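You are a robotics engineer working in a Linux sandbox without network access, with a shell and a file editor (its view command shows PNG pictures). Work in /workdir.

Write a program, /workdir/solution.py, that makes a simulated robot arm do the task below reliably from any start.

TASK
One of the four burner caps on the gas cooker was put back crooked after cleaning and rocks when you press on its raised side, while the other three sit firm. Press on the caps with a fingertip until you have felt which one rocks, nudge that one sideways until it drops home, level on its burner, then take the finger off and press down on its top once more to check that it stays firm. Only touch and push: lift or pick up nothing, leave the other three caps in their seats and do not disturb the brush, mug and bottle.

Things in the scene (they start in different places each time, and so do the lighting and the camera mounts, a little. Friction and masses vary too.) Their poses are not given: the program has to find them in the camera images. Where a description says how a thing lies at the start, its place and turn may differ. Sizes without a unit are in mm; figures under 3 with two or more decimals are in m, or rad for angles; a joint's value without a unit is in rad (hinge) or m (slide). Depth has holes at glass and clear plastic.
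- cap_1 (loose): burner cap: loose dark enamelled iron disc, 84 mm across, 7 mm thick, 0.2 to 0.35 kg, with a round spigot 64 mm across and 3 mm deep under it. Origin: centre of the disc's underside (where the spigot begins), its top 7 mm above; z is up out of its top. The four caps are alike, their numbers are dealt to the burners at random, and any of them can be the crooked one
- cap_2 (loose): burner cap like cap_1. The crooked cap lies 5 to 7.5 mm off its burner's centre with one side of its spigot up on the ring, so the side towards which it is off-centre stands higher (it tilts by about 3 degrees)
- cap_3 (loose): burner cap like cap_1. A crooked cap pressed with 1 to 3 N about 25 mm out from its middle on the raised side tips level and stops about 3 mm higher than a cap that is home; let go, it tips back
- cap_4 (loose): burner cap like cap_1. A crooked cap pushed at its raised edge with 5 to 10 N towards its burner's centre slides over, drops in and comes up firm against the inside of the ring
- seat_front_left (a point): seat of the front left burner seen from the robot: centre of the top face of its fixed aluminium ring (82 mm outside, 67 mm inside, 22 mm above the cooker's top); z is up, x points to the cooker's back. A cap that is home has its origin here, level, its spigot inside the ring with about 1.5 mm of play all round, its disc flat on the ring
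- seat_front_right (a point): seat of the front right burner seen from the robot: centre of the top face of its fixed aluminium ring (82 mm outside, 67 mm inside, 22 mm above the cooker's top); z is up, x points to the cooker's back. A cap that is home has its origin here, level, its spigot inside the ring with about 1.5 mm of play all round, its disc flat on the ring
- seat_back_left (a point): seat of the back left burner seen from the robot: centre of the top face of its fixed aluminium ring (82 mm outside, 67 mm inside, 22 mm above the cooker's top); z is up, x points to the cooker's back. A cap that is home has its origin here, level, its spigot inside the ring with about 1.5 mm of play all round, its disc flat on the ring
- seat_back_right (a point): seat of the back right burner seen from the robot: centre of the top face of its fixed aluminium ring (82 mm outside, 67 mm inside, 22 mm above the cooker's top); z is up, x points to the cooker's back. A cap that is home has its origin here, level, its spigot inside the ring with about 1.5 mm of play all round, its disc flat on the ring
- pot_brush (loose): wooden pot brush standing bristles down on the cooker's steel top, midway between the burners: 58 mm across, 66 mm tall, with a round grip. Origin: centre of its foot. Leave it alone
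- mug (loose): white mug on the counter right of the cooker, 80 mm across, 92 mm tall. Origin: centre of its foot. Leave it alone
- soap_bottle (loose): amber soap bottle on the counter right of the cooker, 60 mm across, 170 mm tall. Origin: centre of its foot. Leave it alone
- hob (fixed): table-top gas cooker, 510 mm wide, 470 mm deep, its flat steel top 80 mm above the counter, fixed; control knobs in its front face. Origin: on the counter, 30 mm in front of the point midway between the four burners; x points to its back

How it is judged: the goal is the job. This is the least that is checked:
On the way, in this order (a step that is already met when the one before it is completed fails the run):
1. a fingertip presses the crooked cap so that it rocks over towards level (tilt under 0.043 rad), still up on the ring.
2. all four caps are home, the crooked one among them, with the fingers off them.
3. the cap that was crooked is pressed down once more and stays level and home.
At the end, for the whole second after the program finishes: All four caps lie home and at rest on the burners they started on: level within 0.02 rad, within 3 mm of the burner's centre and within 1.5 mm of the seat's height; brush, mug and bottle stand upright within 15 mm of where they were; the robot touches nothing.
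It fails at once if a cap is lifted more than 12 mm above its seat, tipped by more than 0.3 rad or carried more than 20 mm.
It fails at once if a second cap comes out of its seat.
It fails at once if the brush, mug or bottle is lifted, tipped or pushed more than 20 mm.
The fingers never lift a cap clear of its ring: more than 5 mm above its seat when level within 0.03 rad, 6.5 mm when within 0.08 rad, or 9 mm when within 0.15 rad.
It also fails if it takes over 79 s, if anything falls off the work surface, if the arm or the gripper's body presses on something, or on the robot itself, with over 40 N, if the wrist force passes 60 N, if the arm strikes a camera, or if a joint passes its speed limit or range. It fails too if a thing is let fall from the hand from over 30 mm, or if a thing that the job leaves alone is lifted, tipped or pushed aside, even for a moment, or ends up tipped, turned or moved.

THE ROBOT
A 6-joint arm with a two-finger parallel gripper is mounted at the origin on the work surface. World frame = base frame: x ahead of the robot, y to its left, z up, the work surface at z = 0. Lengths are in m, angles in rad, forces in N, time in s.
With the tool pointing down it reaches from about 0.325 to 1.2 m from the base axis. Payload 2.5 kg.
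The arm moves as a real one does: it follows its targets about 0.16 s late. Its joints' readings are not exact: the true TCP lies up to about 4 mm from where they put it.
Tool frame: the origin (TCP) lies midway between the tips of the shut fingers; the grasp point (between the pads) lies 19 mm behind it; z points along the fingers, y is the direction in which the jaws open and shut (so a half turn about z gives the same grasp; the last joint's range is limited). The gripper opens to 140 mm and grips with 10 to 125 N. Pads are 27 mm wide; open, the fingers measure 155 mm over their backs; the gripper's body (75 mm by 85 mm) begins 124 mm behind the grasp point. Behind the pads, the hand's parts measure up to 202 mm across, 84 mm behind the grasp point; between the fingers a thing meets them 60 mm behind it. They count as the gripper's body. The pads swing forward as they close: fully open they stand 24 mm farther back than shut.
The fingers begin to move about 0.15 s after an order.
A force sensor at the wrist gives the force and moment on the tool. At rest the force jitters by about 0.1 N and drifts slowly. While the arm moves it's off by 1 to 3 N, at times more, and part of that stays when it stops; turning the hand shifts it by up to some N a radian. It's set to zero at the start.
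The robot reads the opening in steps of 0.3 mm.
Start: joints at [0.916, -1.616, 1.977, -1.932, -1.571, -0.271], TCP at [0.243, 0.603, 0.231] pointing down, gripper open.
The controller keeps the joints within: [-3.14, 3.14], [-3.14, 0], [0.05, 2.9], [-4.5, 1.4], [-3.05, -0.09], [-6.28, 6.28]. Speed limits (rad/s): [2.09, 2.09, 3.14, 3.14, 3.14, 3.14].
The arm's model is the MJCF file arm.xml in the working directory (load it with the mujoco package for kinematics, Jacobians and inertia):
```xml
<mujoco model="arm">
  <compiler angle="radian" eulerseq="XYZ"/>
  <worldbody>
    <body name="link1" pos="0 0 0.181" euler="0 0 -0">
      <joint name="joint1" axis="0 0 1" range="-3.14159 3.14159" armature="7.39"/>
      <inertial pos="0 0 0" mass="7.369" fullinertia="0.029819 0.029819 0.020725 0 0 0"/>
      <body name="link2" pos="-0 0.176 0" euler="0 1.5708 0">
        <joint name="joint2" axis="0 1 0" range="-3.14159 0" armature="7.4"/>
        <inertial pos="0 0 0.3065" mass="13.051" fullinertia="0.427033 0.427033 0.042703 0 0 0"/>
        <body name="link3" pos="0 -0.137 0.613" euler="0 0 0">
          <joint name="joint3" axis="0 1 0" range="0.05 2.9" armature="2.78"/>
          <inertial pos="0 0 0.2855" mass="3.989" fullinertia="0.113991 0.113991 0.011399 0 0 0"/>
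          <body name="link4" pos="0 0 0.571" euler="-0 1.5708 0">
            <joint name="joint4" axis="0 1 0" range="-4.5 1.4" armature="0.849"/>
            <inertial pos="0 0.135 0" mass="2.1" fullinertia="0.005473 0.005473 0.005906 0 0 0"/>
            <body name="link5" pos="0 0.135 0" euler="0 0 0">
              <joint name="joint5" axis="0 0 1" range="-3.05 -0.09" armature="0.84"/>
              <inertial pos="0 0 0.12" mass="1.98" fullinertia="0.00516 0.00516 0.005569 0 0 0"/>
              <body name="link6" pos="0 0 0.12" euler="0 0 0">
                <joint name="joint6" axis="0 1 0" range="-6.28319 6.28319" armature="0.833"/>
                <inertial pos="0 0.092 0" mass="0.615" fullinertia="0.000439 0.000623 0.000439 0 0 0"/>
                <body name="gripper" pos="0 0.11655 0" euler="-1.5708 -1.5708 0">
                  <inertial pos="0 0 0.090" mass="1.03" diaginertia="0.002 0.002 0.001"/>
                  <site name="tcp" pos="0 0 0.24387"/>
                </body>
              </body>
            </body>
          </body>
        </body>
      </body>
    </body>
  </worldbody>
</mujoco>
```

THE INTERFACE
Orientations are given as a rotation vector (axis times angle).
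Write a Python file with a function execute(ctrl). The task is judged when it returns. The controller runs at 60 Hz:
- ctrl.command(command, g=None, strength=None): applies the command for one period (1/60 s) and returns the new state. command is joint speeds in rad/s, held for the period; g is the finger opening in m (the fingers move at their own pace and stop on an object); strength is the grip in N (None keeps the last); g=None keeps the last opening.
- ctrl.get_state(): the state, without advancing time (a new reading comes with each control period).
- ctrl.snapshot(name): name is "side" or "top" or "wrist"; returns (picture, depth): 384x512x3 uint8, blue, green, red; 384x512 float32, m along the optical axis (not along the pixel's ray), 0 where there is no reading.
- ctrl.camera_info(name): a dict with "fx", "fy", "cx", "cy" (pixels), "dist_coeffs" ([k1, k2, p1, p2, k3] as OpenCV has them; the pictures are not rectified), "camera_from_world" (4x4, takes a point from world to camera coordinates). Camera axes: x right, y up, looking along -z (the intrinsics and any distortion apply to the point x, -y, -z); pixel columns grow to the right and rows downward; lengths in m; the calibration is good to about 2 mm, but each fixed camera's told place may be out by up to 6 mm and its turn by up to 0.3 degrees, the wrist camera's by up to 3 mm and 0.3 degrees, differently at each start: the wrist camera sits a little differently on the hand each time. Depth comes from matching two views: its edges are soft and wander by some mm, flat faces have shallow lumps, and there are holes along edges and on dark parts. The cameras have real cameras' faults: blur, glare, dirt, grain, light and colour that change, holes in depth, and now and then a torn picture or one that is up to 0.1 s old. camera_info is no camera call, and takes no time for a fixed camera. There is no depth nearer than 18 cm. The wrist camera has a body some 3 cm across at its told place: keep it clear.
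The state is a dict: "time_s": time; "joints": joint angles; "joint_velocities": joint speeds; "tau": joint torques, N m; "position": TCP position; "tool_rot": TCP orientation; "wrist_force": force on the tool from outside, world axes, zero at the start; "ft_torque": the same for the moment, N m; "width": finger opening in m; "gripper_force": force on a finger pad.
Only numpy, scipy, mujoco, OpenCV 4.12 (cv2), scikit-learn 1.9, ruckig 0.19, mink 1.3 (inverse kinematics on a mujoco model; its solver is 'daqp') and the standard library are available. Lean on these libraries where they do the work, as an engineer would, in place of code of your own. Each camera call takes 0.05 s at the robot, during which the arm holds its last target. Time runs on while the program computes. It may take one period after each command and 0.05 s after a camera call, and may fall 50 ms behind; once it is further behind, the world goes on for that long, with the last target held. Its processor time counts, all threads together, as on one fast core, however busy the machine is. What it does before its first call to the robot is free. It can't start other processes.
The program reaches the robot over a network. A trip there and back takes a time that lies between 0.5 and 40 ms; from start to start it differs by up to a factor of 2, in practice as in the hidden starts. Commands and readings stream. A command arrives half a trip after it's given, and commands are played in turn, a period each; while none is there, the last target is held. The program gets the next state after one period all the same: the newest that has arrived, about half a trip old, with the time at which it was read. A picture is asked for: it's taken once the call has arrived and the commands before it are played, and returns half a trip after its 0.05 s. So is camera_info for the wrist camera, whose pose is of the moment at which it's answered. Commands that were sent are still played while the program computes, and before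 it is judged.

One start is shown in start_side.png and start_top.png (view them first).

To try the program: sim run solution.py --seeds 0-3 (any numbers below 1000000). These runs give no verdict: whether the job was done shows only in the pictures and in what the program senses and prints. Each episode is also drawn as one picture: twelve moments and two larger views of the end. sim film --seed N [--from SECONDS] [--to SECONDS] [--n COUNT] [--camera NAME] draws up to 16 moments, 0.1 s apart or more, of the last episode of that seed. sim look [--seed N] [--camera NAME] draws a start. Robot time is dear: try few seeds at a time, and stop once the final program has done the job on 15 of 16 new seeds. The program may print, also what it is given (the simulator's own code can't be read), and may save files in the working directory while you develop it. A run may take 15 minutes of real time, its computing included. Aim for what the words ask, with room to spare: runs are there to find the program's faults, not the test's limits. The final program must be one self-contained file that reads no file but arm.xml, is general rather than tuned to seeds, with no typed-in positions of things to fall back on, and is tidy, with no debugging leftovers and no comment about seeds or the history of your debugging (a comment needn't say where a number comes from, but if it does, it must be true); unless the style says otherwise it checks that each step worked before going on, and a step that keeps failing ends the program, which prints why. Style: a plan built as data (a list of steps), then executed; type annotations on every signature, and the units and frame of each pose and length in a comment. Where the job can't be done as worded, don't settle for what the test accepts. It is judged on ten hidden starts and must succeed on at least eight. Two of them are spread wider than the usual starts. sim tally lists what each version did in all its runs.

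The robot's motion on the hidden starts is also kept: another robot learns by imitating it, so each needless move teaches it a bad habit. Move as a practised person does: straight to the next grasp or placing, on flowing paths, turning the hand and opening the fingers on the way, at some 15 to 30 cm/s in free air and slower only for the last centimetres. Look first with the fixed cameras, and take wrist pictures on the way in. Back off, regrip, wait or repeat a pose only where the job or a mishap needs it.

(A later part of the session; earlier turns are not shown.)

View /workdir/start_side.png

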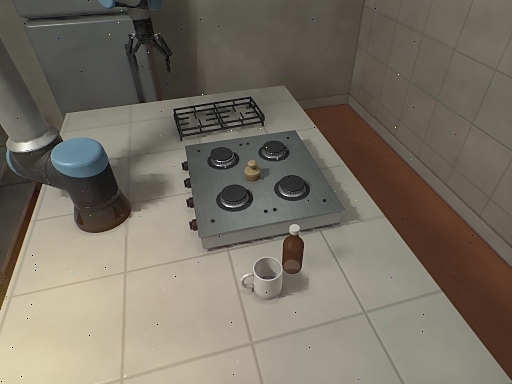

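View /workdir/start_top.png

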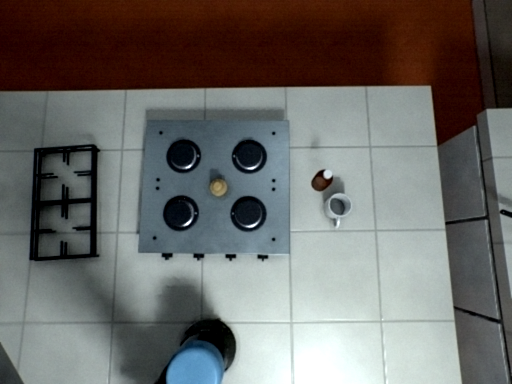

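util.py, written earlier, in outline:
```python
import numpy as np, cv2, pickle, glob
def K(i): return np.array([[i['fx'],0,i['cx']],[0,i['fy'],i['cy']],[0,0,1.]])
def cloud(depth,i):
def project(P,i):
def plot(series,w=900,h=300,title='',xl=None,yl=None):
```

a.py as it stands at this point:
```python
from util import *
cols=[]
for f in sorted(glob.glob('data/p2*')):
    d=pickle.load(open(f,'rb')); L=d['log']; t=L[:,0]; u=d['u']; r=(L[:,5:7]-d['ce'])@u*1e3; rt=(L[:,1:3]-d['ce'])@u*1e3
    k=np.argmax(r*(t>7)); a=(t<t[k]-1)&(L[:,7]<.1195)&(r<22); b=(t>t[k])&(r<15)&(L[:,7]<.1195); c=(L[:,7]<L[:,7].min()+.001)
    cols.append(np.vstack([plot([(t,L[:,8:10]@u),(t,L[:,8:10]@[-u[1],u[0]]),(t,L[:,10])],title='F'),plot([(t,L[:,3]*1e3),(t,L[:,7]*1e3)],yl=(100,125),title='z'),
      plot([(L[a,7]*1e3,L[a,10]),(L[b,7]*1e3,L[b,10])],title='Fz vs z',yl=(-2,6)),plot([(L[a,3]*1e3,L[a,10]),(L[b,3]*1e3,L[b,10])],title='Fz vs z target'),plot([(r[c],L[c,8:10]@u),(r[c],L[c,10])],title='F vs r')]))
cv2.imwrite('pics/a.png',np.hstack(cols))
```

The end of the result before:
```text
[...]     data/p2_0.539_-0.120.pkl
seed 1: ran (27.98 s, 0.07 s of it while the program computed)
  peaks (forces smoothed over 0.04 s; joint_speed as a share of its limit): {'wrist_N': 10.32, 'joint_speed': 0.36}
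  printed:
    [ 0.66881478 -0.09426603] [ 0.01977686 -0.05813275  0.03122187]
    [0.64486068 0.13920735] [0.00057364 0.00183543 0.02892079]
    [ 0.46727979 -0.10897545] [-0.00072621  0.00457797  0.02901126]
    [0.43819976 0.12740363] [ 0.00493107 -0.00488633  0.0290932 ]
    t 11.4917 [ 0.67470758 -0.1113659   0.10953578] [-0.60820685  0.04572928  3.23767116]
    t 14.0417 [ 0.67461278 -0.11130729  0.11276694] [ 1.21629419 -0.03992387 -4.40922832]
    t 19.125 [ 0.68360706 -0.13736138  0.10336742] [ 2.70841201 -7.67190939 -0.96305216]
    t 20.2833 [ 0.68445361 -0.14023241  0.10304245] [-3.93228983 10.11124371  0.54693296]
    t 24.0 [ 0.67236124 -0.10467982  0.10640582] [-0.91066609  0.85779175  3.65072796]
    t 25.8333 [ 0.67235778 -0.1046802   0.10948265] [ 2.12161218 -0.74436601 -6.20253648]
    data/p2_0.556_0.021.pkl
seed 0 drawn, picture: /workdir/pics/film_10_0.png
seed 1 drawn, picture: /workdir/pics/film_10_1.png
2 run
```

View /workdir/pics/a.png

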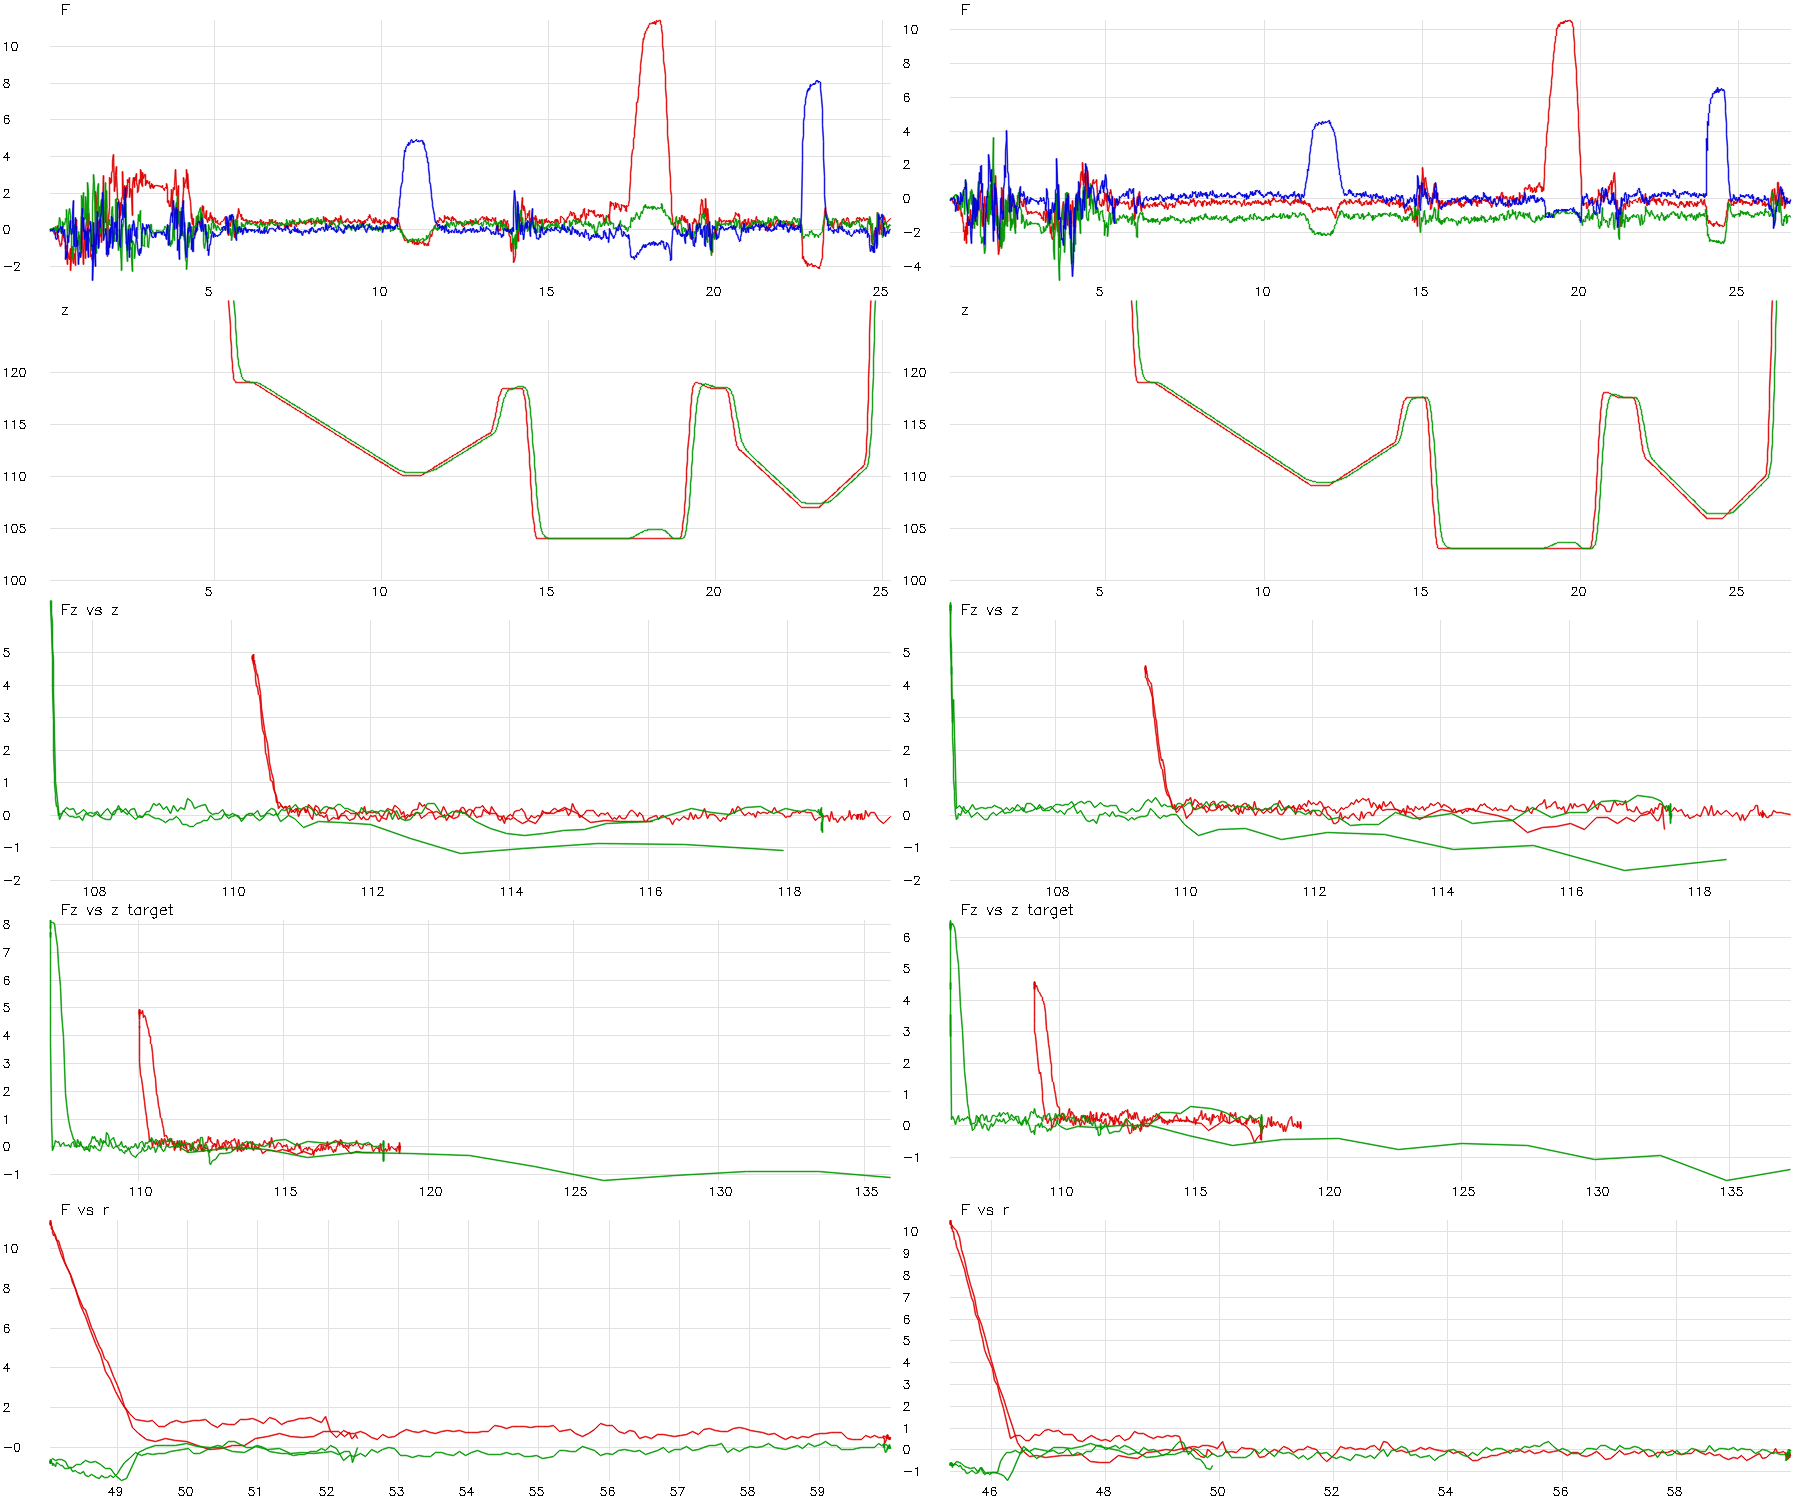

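```bash
cd /workdir; cat > a.py <<'E'
from util import *
np.set_printoptions(precision=1,suppress=True,linewidth=200)
def plane(Q,tols):
    S=Q
    for t in tols:
        c=np.linalg.lstsq(np.c_[S[:,:2],np.ones(len(S))],S[:,2],rcond=None)[0]; r=Q[:,2]-Q[:,:2]@c[:2]-c[2]; S=Q[abs(r)<t]
    return c
rows=[]
for f in sorted(glob.glob('data/p2*')):
    d=pickle.load(open(f,'rb')); ce=d['ce']; u=d['u']; B=np.array([u,[-u[1],u[0]]]); r1=[];r2=[]; print(f,u)
    for (im,dep),i,s in d['w']:
        P=cloud(dep,i); P[...,:2]=(P[...,:2]-ce)@B.T; r=np.hypot(P[...,0],P[...,1]); ok=dep>0
        c=plane(P[ok&(r>.07)&(r<.11)&(abs(P[...,2]-.08)<.012)],[.005,.003,.003]); P[...,2]-=P[...,:2]@c[:2]+c[2]; h=P[...,2]
        p=plane(P[ok&(r<.032)&(h>.025)&(h<.037)],[.003,.002,.002,.002])
        top=ok&(r<.06)&(abs(h-P[...,:2]@p[:2]-p[2])<.004); low=(ok&(h<.02)).astype(np.uint8)
        e=P[top&(cv2.dilate(low,np.ones((5,5)))>0)&(cv2.erode(top.astype(np.uint8),np.ones((3,3)))==0)][:,:2]
        x=np.linalg.lstsq(np.c_[2*e,np.ones(len(e))],(e**2).sum(1),rcond=None)[0]
        print('hob',c*1e3,'cap',p*1e3,'centre',x[:2]*1e3,'R %.1f'%(1e3*np.sqrt(x[2]+x[0]**2+x[1]**2)),'tcp',B@(s['position'][:2]-ce)*1e3,s['position'][2:]*1e3)
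        hh=cv2.applyColorMap(np.clip((h-0.02)/0.018*255,0,255).astype(np.uint8),cv2.COLORMAP_JET); hh[dep==0]=0
        r1.append(cv2.resize(im[120:280,180:360],None,fx=2.2,fy=2.2));r2.append(cv2.resize(hh[120:280,180:360],None,fx=2.2,fy=2.2))
    rows+=[np.hstack(r1[1:]),np.hstack(r2[1:])]
cv2.imwrite('pics/a.png',np.vstack(rows))
E
python a.py
```

View /workdir/pics/a.png

```text
data/p2_0.539_-0.120.pkl [ 0.8 -0.6]
hob [-6.1  3.8 78.7] cap [57.3  0.6 31.2] centre [3.2 2.2] R 40.3 tcp [-32.1  32.5] [240.]
hob [-7.   0.5 78.9] cap [65.3 -6.3 31.1] centre [ 6.5 -0.6] R 41.2 tcp [18. -0.] [140.1]
hob [-7.1  0.2 79. ] cap [ 48.1 -11.   31.3] centre [ 6.3 -1. ] R 41.4 tcp [18.2  0. ] [110.3]
hob [-7.4  0.4 79. ] cap [12.9 -1.3 29.6] centre [ 3.5 -1.6] R 43.4 tcp [48.   0.2] [104.9]
hob [-7.1  0.2 79. ] cap [ 3.6 -5.2 29.2] centre [ 0.  -0.6] R 41.1 tcp [11.1  0. ] [118.5]
hob [-7.3  0.4 79.1] cap [ 7.6 -7.7 29.2] centre [0.  0.1] R 40.6 tcp [11.  0.] [150.9]
data/p2_0.556_0.021.pkl [ 0.3 -0.9]
hob [-3.  -2.1 77.2] cap [56.3 -2.6 31.2] centre [-3.2 -0.9] R 39.2 tcp [-339.1 -109.8] [240.]
hob [-4.3 -1.3 77.5] cap [57.4 -6.3 31.2] centre [0.1 1.5] R 40.3 tcp [18. -0.] [140.1]
hob [-4.3 -1.7 77.8] cap [ 46.1 -10.1  31.2] centre [0.7 0. ] R 41.1 tcp [18.2  0.2] [109.4]
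hob [-4.6 -1.6 77.7] cap [ 7.3 -0.  29.3] centre [-2.1 -0.2] R 43.3 tcp [45.3  0.2] [103.6]
hob [-4.3 -1.9 77.8] cap [-3.1 -2.6 29. ] centre [-5.1  1. ] R 40.5 tcp [11.1  0. ] [117.6]
hob [-4.6 -1.4 77.9] cap [-1.5  0.3 29. ] centre [-4.9  0.7] R 40.5 tcp [11.  0.] [149.9]
```

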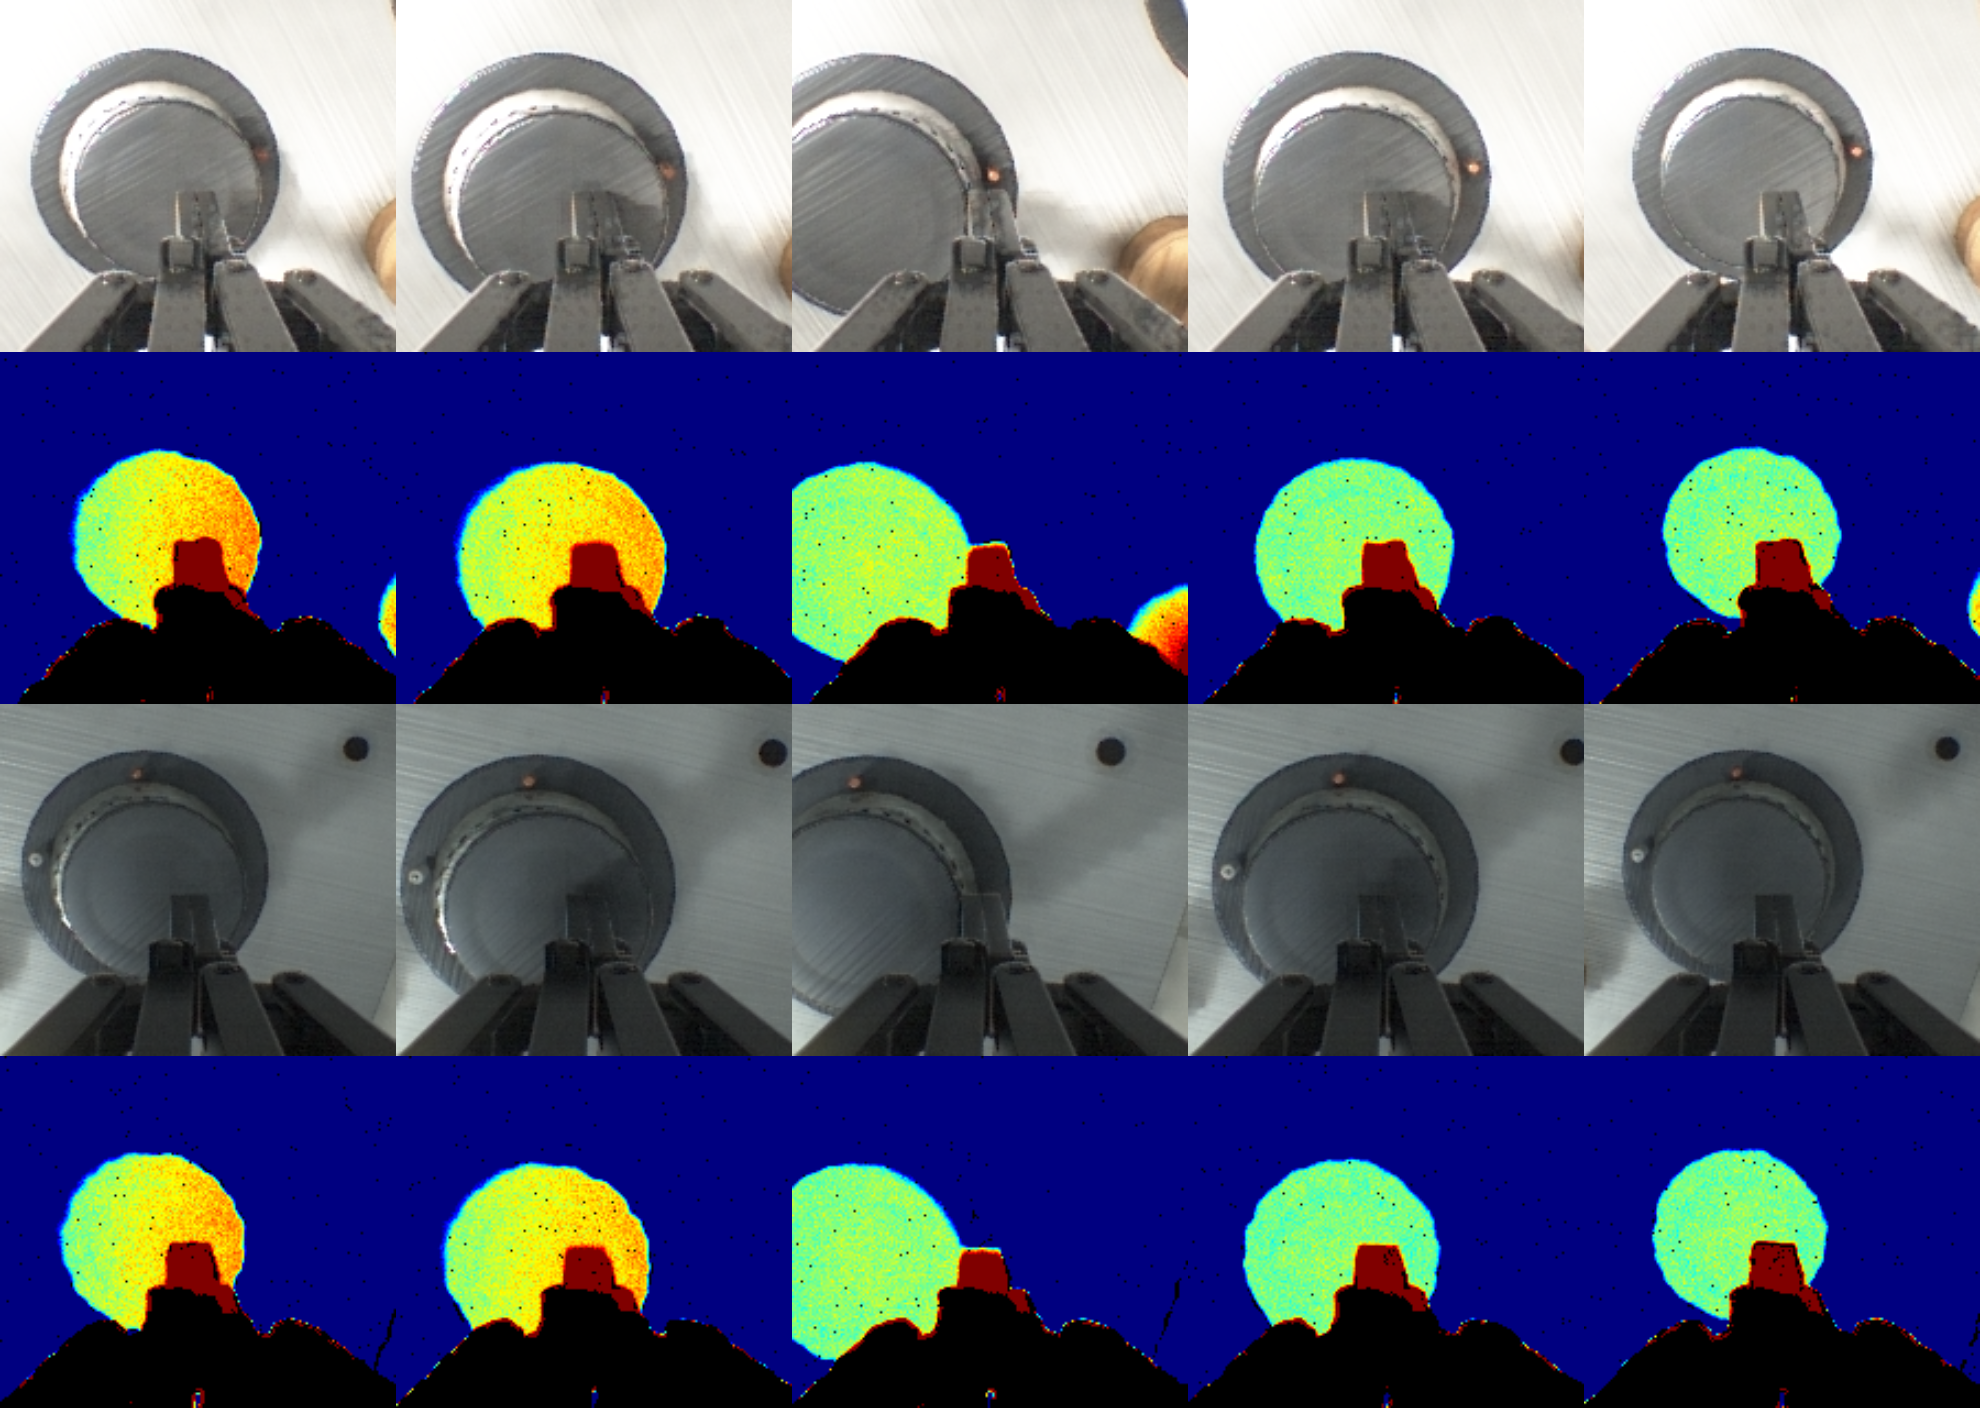

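```bash
cd /workdir; cat > a.py <<'E'
from util import *
from scipy.spatial.transform import Rotation as R
np.set_printoptions(precision=2,suppress=True,linewidth=200)
d=pickle.load(open(sorted(glob.glob('data/p1*'))[0],'rb'))
for (im,dep),i,s in d['w']:
    Tt=np.eye(4); Tt[:3,:3]=R.from_rotvec(s['tool_rot']).as_matrix(); Tt[:3,3]=s['position']
    print((np.linalg.inv(Tt)@np.linalg.inv(i['camera_from_world']))[:3,3]*1e3)
# igniter height: draw a vertical scale through the pin in oblique views
(im,dep),i,s=d['w'][2]; P=cloud(dep,i); p=P[174,212]; print(p)
out=[]
for k in (0,1,3,5):
    (im,dep),i,s=d['w'][k]; c=project(p[None],i)[0].astype(int)
    z=cv2.resize(im[c[1]-20:c[1]+20,c[0]-20:c[0]+20],None,fx=12,fy=12,interpolation=cv2.INTER_CUBIC)
    for h in (0,.01,.02,.03):
        q=(project(np.array([[p[0],p[1],.0805+h]]),i)[0]-c+20.5)*12; cv2.circle(z,tuple(q.astype(int)),3,(0,0,255),-1)
    out.append(z)
cv2.imwrite('pics/a.png',np.hstack(out))
E
python a.py; python -c "
import mink,inspect; print(inspect.signature(mink.solve_ik)); print(inspect.signature(mink.FrameTask.__init__))"
```

View /workdir/pics/a.png

```text
[  76.61  -11.   -223.48]
[  76.61  -11.   -223.48]
[  76.6   -11.   -223.48]
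[  76.6   -11.   -223.48]
[  76.61  -11.   -223.48]
[  76.6   -11.   -223.48]
[ 0.42 -0.07  0.09]
(configuration: mink.configuration.Configuration, tasks: Sequence[mink.tasks.task.BaseTask], dt: float, solver: str, damping: float = 1e-12, safety_break: bool = False, limits: Optional[Sequence[mink.limits.limit.Limit]] = None, constraints: Optional[Sequence[mink.tasks.task.Task]] = None, **kwargs) -> numpy.ndarray
(self, frame_name: 'str | int', frame_type: 'str', position_cost: 'npt.ArrayLike', orientation_cost: 'npt.ArrayLike', gain: 'float' = 1.0, lm_damping: 'float' = 0.0)
```

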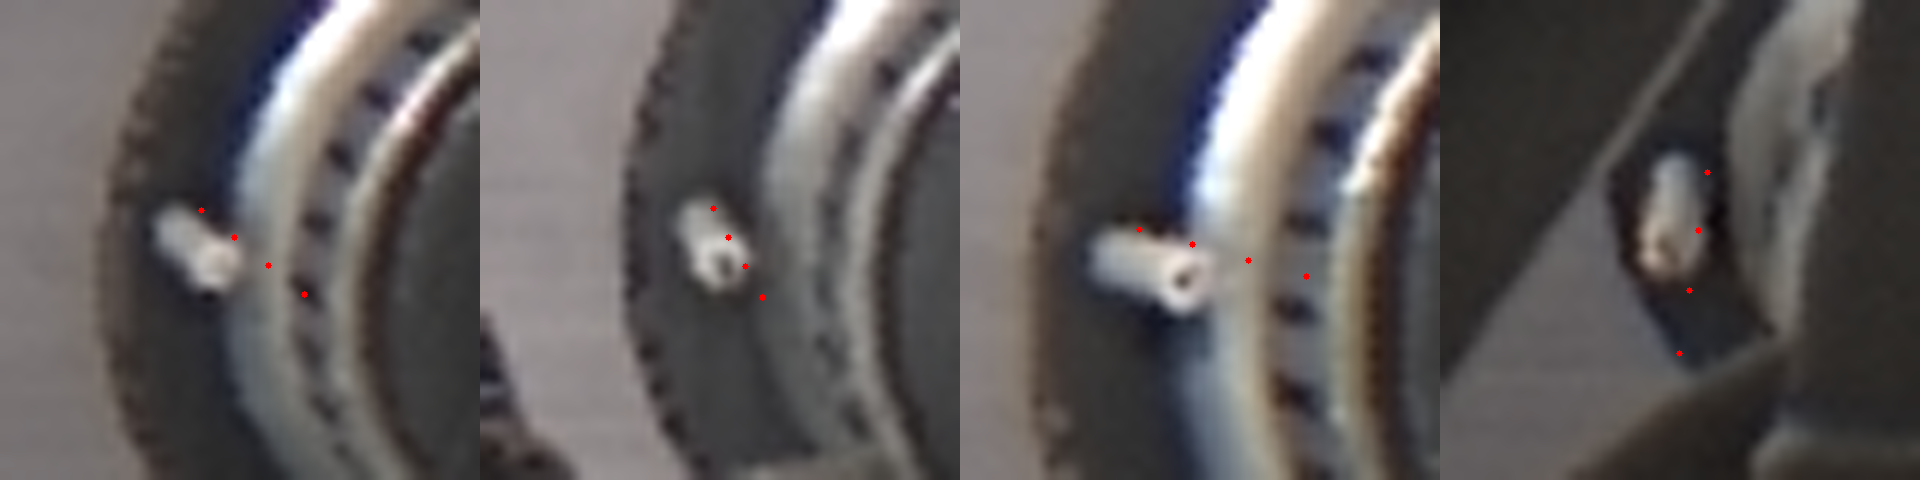

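```bash
cd /workdir; cat > solution.py <<'E'
"""Feel which burner cap rocks, nudge it home and press it once more.

The fixed cameras find the cooker. A wrist depth picture on the way in tells which cap
to try first and on which side. The shut fingertips do the rest by touch.

Units are m, rad, N and s. Positions are in the world (= robot base) frame unless noted.
A "pose" is [x, y, z, yaw] of the TCP: the tool points down, and yaw is the heading of
its x axis about world z.
"""
from dataclasses import dataclass, field
from typing import Any, Callable, Optional

import cv2
import mink
import mujoco
import numpy as np
import ruckig
from scipy.interpolate import BSpline
from scipy.optimize import least_squares
from scipy.spatial.transform import Rotation
from scipy.special import expit

Array = np.ndarray

PERIOD = 1 / 60              # s
UP = np.array([0., 0., 1., 0.])  # pose direction: world +z

# The scene.
HOB_TOP = 0.080              # m, world z of the steel top
HOB_SIZE = (0.470, 0.510)    # m, depth and width
BRUSH_HEIGHT = 0.066         # m above the steel top
CAP_RADIUS = 0.042           # m
CAP_THICKNESS = 0.007        # m
HOME_HEIGHT = 0.029          # m, top of a cap that is home, above the steel top
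SPIGOT_DEPTH = 0.003         # m, by which a crooked cap pressed level stands higher

# Looking.
SURVEY_OFFSET = (-0.10, 0.17)  # m, TCP from the cooker's middle, in the cooker's axes
SURVEY_Z = 0.24              # m, world z of the TCP
LEVEL_TILT = 0.02            # rad, a cap that looks flatter than this is level
CROOKED_TILT = 0.035         # rad, a cap that looks steeper than this is crooked
HOME_TOLERANCE = 0.001       # m, in height

# Touching. Radii are of the TCP, from the cap's centre towards its raised side.
PRESS_RADIUS = 0.027         # m
PUSH_START_RADIUS = 0.060    # m, fingers clear of the cap's edge
PUSH_END_RADIUS = 0.033      # m, a cap that has not come up firm by here never will
HOVER = 0.025                # m above the cap, where the close picture is taken
CREEP_GAP = 0.005            # m above a surface known by sight, where feeling begins
HOP = 0.011                  # m above a home cap's top, which also clears a crooked one
PRESS_FORCE = 3.5            # N
PUSH_FORCES = (5.0, 7.5, 10.0)  # N, on the first and on later tries
TOUCH_FORCE = 0.4            # N, the lightest touch told from the sensor's jitter
ROCKING_GIVE = 0.0005        # m, a cap that yields more than this under a press rocks
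GRIP = 60.0                  # N, holds the empty fingers together

# Speeds of the TCP, m/s.
TRAVEL_SPEED = 0.30
SURVEY_SPEED = 0.14
NEAR_SPEED = 0.06
HOVER_SPEED = 0.025
PUSH_SPEED = 0.007
PRESS_SPEED = 0.004
ACCELERATION = 0.6           # m/s^2
YAW_LEVER = 0.15             # m of path that one rad of yaw counts for


class StepFailed(Exception):
    """A step's check did not pass; the message says why."""


# ------------------------------------------------------------------------------ vision

@dataclass
class Cap:
    """The top face of a burner cap, as the wrist camera saw it."""
    centre: Array   # m, world xy
    height: float   # m, of its middle above the steel top
    slope: Array    # rad, uphill gradient along world x and y

    @property
    def tilt(self) -> float:
        """Angle to the steel top, rad."""
        return float(np.linalg.norm(self.slope))

    @property
    def is_home(self) -> bool:
        return self.tilt < LEVEL_TILT and abs(self.height - HOME_HEIGHT) < HOME_TOLERANCE

    def __str__(self) -> str:
        return (f"cap at ({self.centre[0]:.4f}, {self.centre[1]:.4f}) m, tilt {self.tilt:.3f} rad, "
                f"{1e3 * (self.height - HOME_HEIGHT):+.1f} mm from home height")


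def pixel_rays(info: dict[str, Any]) -> Array:
    """Each pixel's point at 1 m of depth, in the camera frame (384 x 512 x 3, m)."""
    matrix = np.array([[info["fx"], 0, info["cx"]], [0, info["fy"], info["cy"]], [0, 0, 1]])
    pixels = np.dstack(np.meshgrid(np.arange(512.), np.arange(384.)))
    xy = cv2.undistortPoints(pixels.reshape(-1, 1, 2), matrix, np.asarray(info["dist_coeffs"]))
    return np.dstack([xy.reshape(pixels.shape), np.ones(pixels.shape[:2])]) * [1, -1, -1]


def point_cloud(depth: Array, rays: Array, world_from_camera: Array) -> Array:
    """Each pixel's world point (m), NaN where there is no depth."""
    points = rays * np.where(depth > 0, depth, np.nan)[..., None]
    return cv2.transform(points, world_from_camera[:3])


def height_above(points: Array, plane: Array) -> Array:
    """Height (m) of points over the plane z = a x + b y + c, given as [a, b, c]."""
    return points[..., 2] - plane[0] * points[..., 0] - plane[1] * points[..., 1] - plane[2]


def fit_plane(points: Array) -> Array:
    """The nearly level plane [a, b, c] through most of the points (N x 3, m)."""
    if len(points) < 150:
        raise StepFailed("too little depth on a face")
    plane = np.array([0, 0, np.median(points[:, 2])])
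    for tolerance in (0.005, 0.003, 0.0025):  # m
        near = points[abs(height_above(points, plane)) < tolerance]
        if len(near) < 0.6 * len(points):
            raise StepFailed("a face that should be flat does not look it")
        plane = np.linalg.lstsq(np.c_[near[:, :2], np.ones(len(near))], near[:, 2], rcond=None)[0]
    return plane


def find_hob(cloud: Array) -> tuple[Array, float]:
    """The steel top's middle (m, world xy) and yaw (rad), from a fixed camera's cloud."""
    at_height = (abs(cloud[..., 2] - HOB_TOP) < 0.018).astype(np.uint8)
    at_height = cv2.morphologyEx(at_height, cv2.MORPH_OPEN, np.ones((3, 3)))
    count, labels, stats, _ = cv2.connectedComponentsWithStats(at_height)
    if count < 2:
        raise StepFailed("nothing stands at the cooker's height")
    top = cloud[labels == 1 + np.argmax(stats[1:, cv2.CC_STAT_AREA])]
    middle, size, degrees = cv2.minAreaRect(top[:, :2].astype(np.float32))
    if not np.allclose(sorted(size), HOB_SIZE, atol=0.04):
        raise StepFailed("no face of the cooker's size in view")
    return np.array(middle), float(np.radians((degrees + 45) % 90 - 45))


def measure_cap(cloud: Array, guess: Array) -> Cap:
    """Fit the cap near `guess` (m, world xy), with the steel around it as the level."""
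    points = cloud[(abs(cloud[..., 0] - guess[0]) < 0.10) & (abs(cloud[..., 1] - guess[1]) < 0.10)]
    points[:, :2] -= guess  # m from here on: xy from the guess, then z above the steel
    radius = np.hypot(points[:, 0], points[:, 1])
    steel = fit_plane(points[(radius > 0.075) & (abs(points[:, 2] - HOB_TOP) < 0.02)][::3])
    points[:, 2] = height_above(points, steel)
    points = points[(radius < 0.07) & (points[:, 2] < HOME_HEIGHT + 0.008)]
    on_cap = points[:, 2] > HOME_HEIGHT - 0.005
    if on_cap.sum() < 400:
        raise StepFailed("too little of the cap is in view")

    # The circle that best parts cap from ground is unbiased by holes and by the fingers.
    x, y, inside = points[::3, 0], points[::3, 1], on_cap[::3]

    def misfit(circle: Array) -> Array:
        return expit((circle[2] - np.hypot(x - circle[0], y - circle[1])) / 0.0015) - inside

    start = np.r_[points[on_cap, :2].mean(axis=0), CAP_RADIUS]
    circle = least_squares(misfit, start, method="lm", ftol=1e-4).x
    if abs(circle[2] - CAP_RADIUS) > 0.004:
        raise StepFailed("the outline seen is not a cap's")
    face = points[on_cap] - np.r_[circle[:2], 0]
    plane = fit_plane(face[np.hypot(face[:, 0], face[:, 1]) < 0.8 * CAP_RADIUS])
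    return Cap(guess + circle[:2], float(plane[2]), plane[:2])


def find_caps(cloud: Array, middle: Array) -> tuple[list[Cap], Array]:
    """The caps seen around `middle` (m, world xy), and the steel top's world plane."""
    coarse = cloud[::2, ::2]
    on_hob = np.hypot(coarse[..., 0] - middle[0], coarse[..., 1] - middle[1]) < HOB_SIZE[0] / 2
    steel = fit_plane(coarse[on_hob & (abs(coarse[..., 2] - HOB_TOP) < 0.015)][::3])
    height = height_above(coarse, steel)
    raised = (on_hob & (height > HOME_HEIGHT - 0.006)).astype(np.uint8)
    count, labels = cv2.connectedComponents(cv2.dilate(raised, np.ones((3, 3))))
    at_cap_height = abs(height - HOME_HEIGHT - 0.001) < 0.006
    caps = []
    for label in range(1, count):
        blob = coarse[(labels == label) & at_cap_height]
        if len(blob) > 100:
            try:
                caps.append(measure_cap(cloud, blob[:, :2].mean(axis=0)))
            except StepFailed:
                continue  # the brush, or a cap lost in glare
    return caps, steel


# ------------------------------------------------------------------------------ motion

def tool_transform(state: dict[str, Any]) -> Array:
    """world_from_tool (4 x 4, m) of a state."""
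    transform = np.eye(4)
    transform[:3, :3] = Rotation.from_rotvec(state["tool_rot"]).as_matrix()
    transform[:3, 3] = state["position"]
    return transform


class Arm:
    """Moves the shut, downward fingers, and looks and feels with the wrist."""

    def __init__(self, ctrl: Any) -> None:
        model = mujoco.MjModel.from_xml_path("arm.xml")
        self.target = mink.Configuration(model)
        self.task = mink.FrameTask("tcp", "site", position_cost=1.0, orientation_cost=0.5)
        speeds = {model.joint(i).name: 1.7 if i < 2 else 2.5 for i in range(model.njnt)}  # rad/s
        self.limits = [mink.ConfigurationLimit(model), mink.VelocityLimit(model, speeds)]

        self.ctrl = ctrl
        camera = ctrl.camera_info("wrist")
        self.state = ctrl.get_state()
        self.target.update(np.array(self.state["joints"]))
        tool = tool_transform(self.state)
        self.rays = pixel_rays(camera)
        self.tool_from_camera = np.linalg.inv(camera["camera_from_world"] @ tool)
        self.pose = np.r_[tool[:3, 3], np.arctan2(tool[1, 0], tool[0, 0])]  # as commanded
        self.velocity = np.zeros(4)  # of the commanded pose, m/s and rad/s

    def step(self, pose: Array) -> None:
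        """Command `pose` for one period."""
        rotation = mink.SO3.from_rpy_radians(np.pi, 0.0, pose[3])
        self.task.set_target(mink.SE3.from_rotation_and_translation(rotation, pose[:3]))
        speeds = mink.solve_ik(self.target, [self.task], PERIOD, "daqp", limits=self.limits)
        self.target.integrate_inplace(speeds, PERIOD)
        self.state = self.ctrl.command(speeds, g=0.0, strength=GRIP)
        self.velocity, self.pose = (pose - self.pose) / PERIOD, pose

    def hold(self, seconds: float) -> None:
        for _ in range(round(seconds / PERIOD)):
            self.step(self.pose)

    def glide(self, poses: list[Array], speed: float, end_speed: float = 0.0) -> None:
        """Flow from the present motion to the last pose, rounding the others (speeds m/s)."""
        scale = np.array([1, 1, 1, YAW_LEVER])
        corners = np.array([self.pose, self.pose + 0.2 * self.velocity, *poses])
        knots = np.r_[0, 0, np.linspace(0, 1, len(corners) - 1), 1, 1]
        path = BSpline(knots, corners, 2)(np.linspace(0, 1, 600))
        along = np.r_[0, np.cumsum(np.linalg.norm(np.diff(path, axis=0) * scale, axis=1))]  # m

        request, timing = ruckig.InputParameter(1), ruckig.Trajectory(1)
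        request.current_position, request.target_position = [0.0], [along[-1]]
        request.current_velocity = [np.linalg.norm(self.velocity * scale)]
        request.target_velocity, request.max_velocity = [end_speed], [speed]
        request.max_acceleration, request.max_jerk = [ACCELERATION], [6 * ACCELERATION]
        ruckig.Ruckig(1).calculate(request, timing)
        for time in np.linspace(0, timing.duration, 1 + int(np.ceil(timing.duration / PERIOD)))[1:]:
            distance = timing.at_time(time)[0][0]
            self.step(np.array([np.interp(distance, along, axis) for axis in path.T]))

    def creep(self, direction: Array, speed: float, force: float, reach: float) -> tuple[Array, Array]:
        """Advance along a unit pose direction until `force` (N) resists, for `reach` (m) at most.

        Returns the TCP's position along that direction (m) and the resistance (N), per period.
        """
        positions, readings = [], []
        start, resistance = self.pose, 0.0
        while resistance < force:
            if (self.pose - start) @ direction > reach:
                self.hold(PERIOD)
                raise StepFailed("the fingertip met nothing firm")
            easing = np.interp(resistance, [TOUCH_FORCE, force], [1.0, 0.3])
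            self.step(self.pose + direction * speed * easing * PERIOD)
            positions.append(self.state["position"] @ direction[:3])
            readings.append(-self.state["wrist_force"] @ direction[:3])
            unloaded = np.median(readings[:30])  # N, the sensor's offset while still in free air
            resistance = np.mean(readings[-2:]) - unloaded
        return np.array(positions), np.array(readings) - unloaded

    def look(self) -> Array:
        """The wrist camera's point cloud (m, world)."""
        _, depth = self.ctrl.snapshot("wrist")
        self.state = self.ctrl.get_state()
        return point_cloud(depth, self.rays, tool_transform(self.state) @ self.tool_from_camera)


# ------------------------------------------------------------------------------- steps

@dataclass
class Job:
    """What the steps have found out so far."""
    arm: Arm
    hob_middle: Array = field(init=False)     # m, world xy
    hob_yaw: float = field(init=False)        # rad, about world z
    home_z: float = field(init=False)         # m, world z of the TCP resting on a home cap
    suspects: list[Cap] = field(init=False)   # still to be pressed, likeliest first
    cap: Cap = field(init=False)              # the one being worked on
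    raised: Array = field(init=False)         # unit world xy, towards its raised side
    yaw: float = field(init=False)            # rad, lays a finger's back square to that side

    def aim_at(self, cap: Cap) -> None:
        """Work on `cap`; unless it looks level, from its raised side."""
        self.cap = cap
        if cap.tilt > LEVEL_TILT:
            self.raised = cap.slope / cap.tilt

    def pose_at(self, radius: float, height: float) -> Array:
        """The pose `radius` (m) out on the raised side, `height` (m) above a home cap's top."""
        return np.r_[self.cap.centre + radius * self.raised, self.home_z + height, self.yaw]


def look_at_cap(job: Job, expected: Callable[[Cap], bool]) -> Cap:
    """Measure the cap; a spoilt picture or an unexpected result gets up to two more looks."""
    cap, fault = None, None
    for _ in range(3):
        try:
            cap = measure_cap(job.arm.look(), job.cap.centre)
        except StepFailed as error:
            fault = error
            continue
        if expected(cap):
            break
    if cap is None:
        raise fault
    return cap


def press(job: Job) -> tuple[float, float]:
    """Press straight down until the cap is firm, and stay there.

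    Returns the TCP's world z (m) and how far the cap gave way after the first touch (m).
    """
    reach = job.arm.pose[2] - job.home_z + CREEP_GAP
    depths, forces = job.arm.creep(-UP, PRESS_SPEED, PRESS_FORCE, reach)
    job.arm.hold(0.3)
    first_touch = np.argmin(np.cumsum(forces - TOUCH_FORCE))
    return float(-depths[-1]), float(depths[-1] - depths[first_touch])


def locate_cooker(job: Job, attempt: int) -> None:
    camera = ("top", "side")[attempt % 2]
    info = job.arm.ctrl.camera_info(camera)
    _, depth = job.arm.ctrl.snapshot(camera)
    cloud = point_cloud(depth, pixel_rays(info), np.linalg.inv(info["camera_from_world"]))
    job.hob_middle, job.hob_yaw = find_hob(cloud)


def survey_caps(job: Job, attempt: int) -> None:
    """Picture the caps in passing and rank them by how crooked they look."""
    if attempt == 0:
        offset = Rotation.from_euler("z", job.hob_yaw).apply([*SURVEY_OFFSET, 0])[:2]
        job.arm.glide([np.r_[job.hob_middle + offset, SURVEY_Z, job.hob_yaw]], TRAVEL_SPEED, SURVEY_SPEED)
    else:  # carry on a little, which moves the glare
        job.arm.glide([job.arm.pose + 0.25 * job.arm.velocity], SURVEY_SPEED, SURVEY_SPEED)
    caps, steel = find_caps(job.arm.look(), job.hob_middle)
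    caps.sort(key=lambda cap: cap.height + CAP_RADIUS * cap.tilt, reverse=True)
    if not caps or caps[0].tilt < CROOKED_TILT or caps[0].height < HOME_HEIGHT + HOME_TOLERANCE:
        raise StepFailed(f"none of the {len(caps)} caps in view shows a raised side")
    job.suspects = caps
    job.home_z = float(steel @ np.r_[job.arm.pose[:2], 1]) + HOME_HEIGHT


def feel_for_rocking(job: Job, attempt: int) -> None:
    """Press the likeliest cap on its raised side; it must give way and tip towards level."""
    arm = job.arm
    if not job.suspects:
        raise StepFailed("every cap sits firm")
    job.aim_at(job.suspects[0])
    heading = np.arctan2(job.raised[1], job.raised[0])
    job.yaw = job.hob_yaw + (heading - job.hob_yaw) % np.pi - np.pi / 2
    surface = job.cap.height - HOME_HEIGHT + job.cap.tilt * PRESS_RADIUS  # m above a home cap
    hover = job.pose_at(PRESS_RADIUS, surface + HOVER)
    if np.linalg.norm(arm.pose[:3] - hover[:3]) > 2 * CAP_RADIUS:
        over_brush = HOB_TOP + BRUSH_HEIGHT + 0.04  # m, world z
        route = [hover + (over_brush - hover[2]) * UP, hover]
        if arm.pose[2] < over_brush:
            route.insert(0, arm.pose + (over_brush - arm.pose[2]) * UP)
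        arm.glide(route, TRAVEL_SPEED, HOVER_SPEED)
    else:
        arm.glide([arm.pose + HOP * UP, hover], NEAR_SPEED)

    job.aim_at(look_at_cap(job, lambda cap: cap.tilt > CROOKED_TILT))
    job.suspects[0] = job.cap
    start = job.pose_at(PRESS_RADIUS + 0.003 * min(attempt, 2), surface + CREEP_GAP)
    arm.glide([start + CREEP_GAP * UP, start], NEAR_SPEED, PRESS_SPEED)
    firm_z, give = press(job)
    pressed = look_at_cap(job, lambda cap: cap.tilt < CROOKED_TILT)
    print(f"{job.cap}: gave {1e3 * give:.2f} mm under the finger, to a tilt of {pressed.tilt:.3f} rad")
    if give < ROCKING_GIVE and job.cap.is_home:
        job.suspects.pop(0)
        raise StepFailed("this cap sits firm")
    if give < ROCKING_GIVE or pressed.tilt > CROOKED_TILT:
        raise StepFailed("the cap did not rock over")
    job.home_z = firm_z - SPIGOT_DEPTH


def nudge_home(job: Job, attempt: int) -> None:
    """Step off the raised edge and push it inwards until the spigot meets the ring."""
    arm = job.arm
    height = -CAP_THICKNESS / 2  # m, mid-edge of a home cap: under a raised top, over the ring
    inwards = np.r_[-job.raised, 0, 0]
    beside = job.pose_at(PUSH_START_RADIUS, height)
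    route = [beside, beside + 0.003 * inwards]
    if arm.pose[2] > beside[2] + 0.001:
        above = job.pose_at(PUSH_START_RADIUS, HOP)
        route = [arm.pose + (above[2] - arm.pose[2]) * UP, above, *route]
    arm.glide(route, NEAR_SPEED, PUSH_SPEED)
    arm.creep(inwards, PUSH_SPEED, PUSH_FORCES[attempt], (job.pose_at(PUSH_END_RADIUS, height) - arm.pose) @ inwards)
    arm.glide([arm.pose - 0.005 * inwards], NEAR_SPEED)
    job.aim_at(look_at_cap(job, lambda cap: cap.is_home))
    print(f"after the nudge: {job.cap}")
    if not job.cap.is_home:
        raise StepFailed("the cap has not dropped home")


def check_firm(job: Job, attempt: int) -> None:
    """Press the side that was raised: it must stop dead, at the height of a home cap."""
    arm = job.arm
    radius = 0.8 * PRESS_RADIUS  # m
    above = job.pose_at(radius, HOP)
    arm.glide([arm.pose + (above[2] - arm.pose[2]) * UP, above, job.pose_at(radius, SPIGOT_DEPTH)],
              NEAR_SPEED, PRESS_SPEED)
    firm_z, give = press(job)
    job.aim_at(look_at_cap(job, lambda cap: cap.is_home))
    drop = job.home_z + SPIGOT_DEPTH - firm_z  # m below where the rocking cap stopped
    print(f"{job.cap}: gave {1e3 * give:.2f} mm under the finger, {1e3 * drop:.1f} mm lower than before")
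    if give > ROCKING_GIVE or drop < SPIGOT_DEPTH / 2 or not job.cap.is_home:
        raise StepFailed("the cap is not firm in its seat")


def withdraw(job: Job, attempt: int) -> None:
    job.arm.glide([job.arm.pose + 0.2 * job.arm.velocity + 0.05 * UP], TRAVEL_SPEED)
    job.arm.hold(0.15)
    if job.arm.state["position"][2] < HOB_TOP + HOME_HEIGHT + HOVER:
        raise StepFailed("the fingers are not clear of the caps")


# -------------------------------------------------------------------------------- plan

@dataclass(frozen=True)
class Step:
    name: str
    action: Callable[[Job, int], None]  # is told how often it ran before; raises StepFailed
    tries: int


PLAN = [
    Step("locate the cooker", locate_cooker, tries=6),
    Step("survey the caps on the way in", survey_caps, tries=5),
    Step("feel which cap rocks", feel_for_rocking, tries=6),
    Step("nudge it home", nudge_home, tries=len(PUSH_FORCES)),
    Step("check that it stays firm", check_firm, tries=2),
    Step("withdraw", withdraw, tries=1),
]


def run_step(step: Step, job: Job) -> Optional[StepFailed]:
    """Try a step until it works; returns its last fault if it never does."""
    fault = None
    for attempt in range(step.tries):
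        try:
            step.action(job, attempt)
            return None
        except StepFailed as error:
            fault = error
            print(f"'{step.name}', try {attempt + 1} of {step.tries}: {error}")
    return fault


def execute(ctrl: Any) -> None:
    job = Job(Arm(ctrl))
    for step in PLAN:
        fault = run_step(step, job)
        if fault is not None:
            print(f"gave up at '{step.name}': {fault}")
            if step is not PLAN[-1]:
                run_step(PLAN[-1], job)
            return
    print("done: the cap that rocked is home and firm")
E
cat > a.py <<'E'
from solution import *
import pickle,glob,time
np.set_printoptions(precision=4,suppress=True,linewidth=200)
def cl(dep,i): return point_cloud(dep,pixel_rays(i),np.linalg.inv(i['camera_from_world']))
for f in sorted(glob.glob('data/p[12]*')):
    d=pickle.load(open(f,'rb')); print(f)
    m,y=find_hob(cl(d['top'][0][1],d['top'][1])); print(m,y)
    for k,((im,dep),i,s) in enumerate(d['w']):
        c=cl(dep,i); t=time.process_time()
        if 'p1' in f or k==0:
            caps,st=find_caps(c,m); caps.sort(key=lambda c:-c.height); cap=caps[0]
        else: cap=measure_cap(c,cap.centre); caps=[]
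        print(' ',len(caps),cap,'%.0f'%np.degrees(np.arctan2(*cap.slope[::-1])),np.array([c.tilt for c in caps[1:]]),'%.0f ms'%((time.process_time()-t)*1e3))
E
OMP_NUM_THREADS=1 python a.py
```

```text
data/p1_0.521_-0.013.pkl
[ 0.5182 -0.0108] 0.019620071591750787
  4 cap at (0.4213, -0.1288) m, tilt 0.055 rad, +2.3 mm from home height -72 [0.0447 0.001  0.0062] 36 ms
  4 cap at (0.4214, -0.1309) m, tilt 0.058 rad, +2.2 mm from home height -71 [0.0023 0.0023 0.005 ] 34 ms
  3 cap at (0.4237, -0.1309) m, tilt 0.056 rad, +2.2 mm from home height -70 [0.0004 0.0059] 35 ms
  3 cap at (0.4213, -0.1300) m, tilt 0.054 rad, +2.2 mm from home height -72 [0.0015 0.1003] 38 ms
  2 cap at (0.6183, 0.1090) m, tilt 0.002 rad, +0.1 mm from home height -91 [0.0017] 25 ms
  3 cap at (0.6199, 0.1089) m, tilt 0.002 rad, +0.0 mm from home height 137 [0.0009 0.0009] 24 ms
data/p1_0.539_-0.120.pkl
[ 0.534  -0.1171] -0.12008912408661607
  4 cap at (0.4475, 0.0034) m, tilt 0.065 rad, +2.7 mm from home height -60 [0.0051 0.0033 0.0025] 28 ms
  4 cap at (0.4489, 0.0045) m, tilt 0.055 rad, +2.3 mm from home height -40 [0.0085 0.0033 0.0002] 30 ms
  4 cap at (0.4496, 0.0048) m, tilt 0.059 rad, +2.2 mm from home height -37 [0.0041 0.0038 0.0154] 33 ms
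  4 cap at (0.4482, 0.0021) m, tilt 0.057 rad, +2.4 mm from home height -44 [0.0027 0.0032 0.0082] 33 ms
  2 cap at (0.6431, -0.0172) m, tilt 0.004 rad, +0.1 mm from home height -134 [0.0014] 18 ms
  3 cap at (0.4467, 0.0075) m, tilt 0.066 rad, +1.8 mm from home height -42 [0.0035 0.0041] 30 ms
data/p1_0.556_0.021.pkl
[0.5552 0.0233] 0.10783808372954717
  4 cap at (0.4463, 0.1192) m, tilt 0.087 rad, +2.4 mm from home height 126 [0.0537 0.0054 0.0014] 28 ms
  4 cap at (0.6704, -0.0955) m, tilt 0.053 rad, +2.2 mm from home height -83 [0.001  0.0064 0.0024] 29 ms
  4 cap at (0.4472, 0.1197) m, tilt 0.000 rad, +0.1 mm from home height 34 [0.004  0.0032 0.1018] 35 ms
  2 cap at (0.4454, 0.1186) m, tilt 0.005 rad, +0.1 mm from home height 117 [0.0019] 35 ms
  3 cap at (0.6682, -0.0953) m, tilt 0.055 rad, +2.2 mm from home height -72 [0.0036 0.0038] 26 ms
  3 cap at (0.6696, -0.0944) m, tilt 0.053 rad, +2.2 mm from home height -78 [0.0269 0.0007] 25 ms
data/p1_0.582_0.033.pkl
[0.5796 0.0375] -0.09768754510325105
  4 cap at (0.4827, 0.1531) m, tilt 0.086 rad, +2.9 mm from home height -123 [0.0006 0.0034 0.0023] 25 ms
  4 cap at (0.4830, 0.1538) m, tilt 0.056 rad, +2.3 mm from home height -116 [0.0066 0.0041 0.0037] 27 ms
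  4 cap at (0.4851, 0.1540) m, tilt 0.058 rad, +2.2 mm from home height -119 [0.0025 0.0062 0.0064] 35 ms
  4 cap at (0.4814, 0.1509) m, tilt 0.057 rad, +2.4 mm from home height -116 [0.0038 0.0075 0.0061] 34 ms
  2 cap at (0.6835, 0.1366) m, tilt 0.002 rad, +0.0 mm from home height 19 [0.0012] 15 ms
  3 cap at (0.4844, 0.1565) m, tilt 0.061 rad, +2.0 mm from home height -116 [0.0014 0.0006] 25 ms
data/p2_0.539_-0.120.pkl
[ 0.534  -0.1171] -0.12008912408661607
  4 cap at (0.4473, 0.0028) m, tilt 0.055 rad, +2.4 mm from home height -37 [0.0016 0.0044 0.0078] 26 ms
  0 cap at (0.4491, -0.0003) m, tilt 0.061 rad, +2.4 mm from home height -44 [] 8 ms
  0 cap at (0.4488, -0.0005) m, tilt 0.046 rad, +2.5 mm from home height -51 [] 9 ms
  0 cap at (0.4434, 0.0037) m, tilt 0.013 rad, +0.6 mm from home height -43 [] 10 ms
  0 cap at (0.4440, 0.0041) m, tilt 0.007 rad, +0.2 mm from home height -95 [] 10 ms
  0 cap at (0.4441, 0.0041) m, tilt 0.010 rad, +0.2 mm from home height -81 [] 8 ms
data/p2_0.556_0.021.pkl
[0.5552 0.0233] 0.10783808372954717
  4 cap at (0.6687, -0.0946) m, tilt 0.054 rad, +2.0 mm from home height -75 [0.0057 0.0032 0.0018] 22 ms
  0 cap at (0.6688, -0.0943) m, tilt 0.056 rad, +2.2 mm from home height -78 [] 6 ms
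  0 cap at (0.6688, -0.0945) m, tilt 0.047 rad, +2.3 mm from home height -83 [] 7 ms
  0 cap at (0.6670, -0.0882) m, tilt 0.011 rad, +0.2 mm from home height -68 [] 7 ms
  0 cap at (0.6672, -0.0886) m, tilt 0.006 rad, -0.0 mm from home height -121 [] 7 ms
  0 cap at (0.6674, -0.0887) m, tilt 0.005 rad, -0.0 mm from home height -89 [] 6 ms
```

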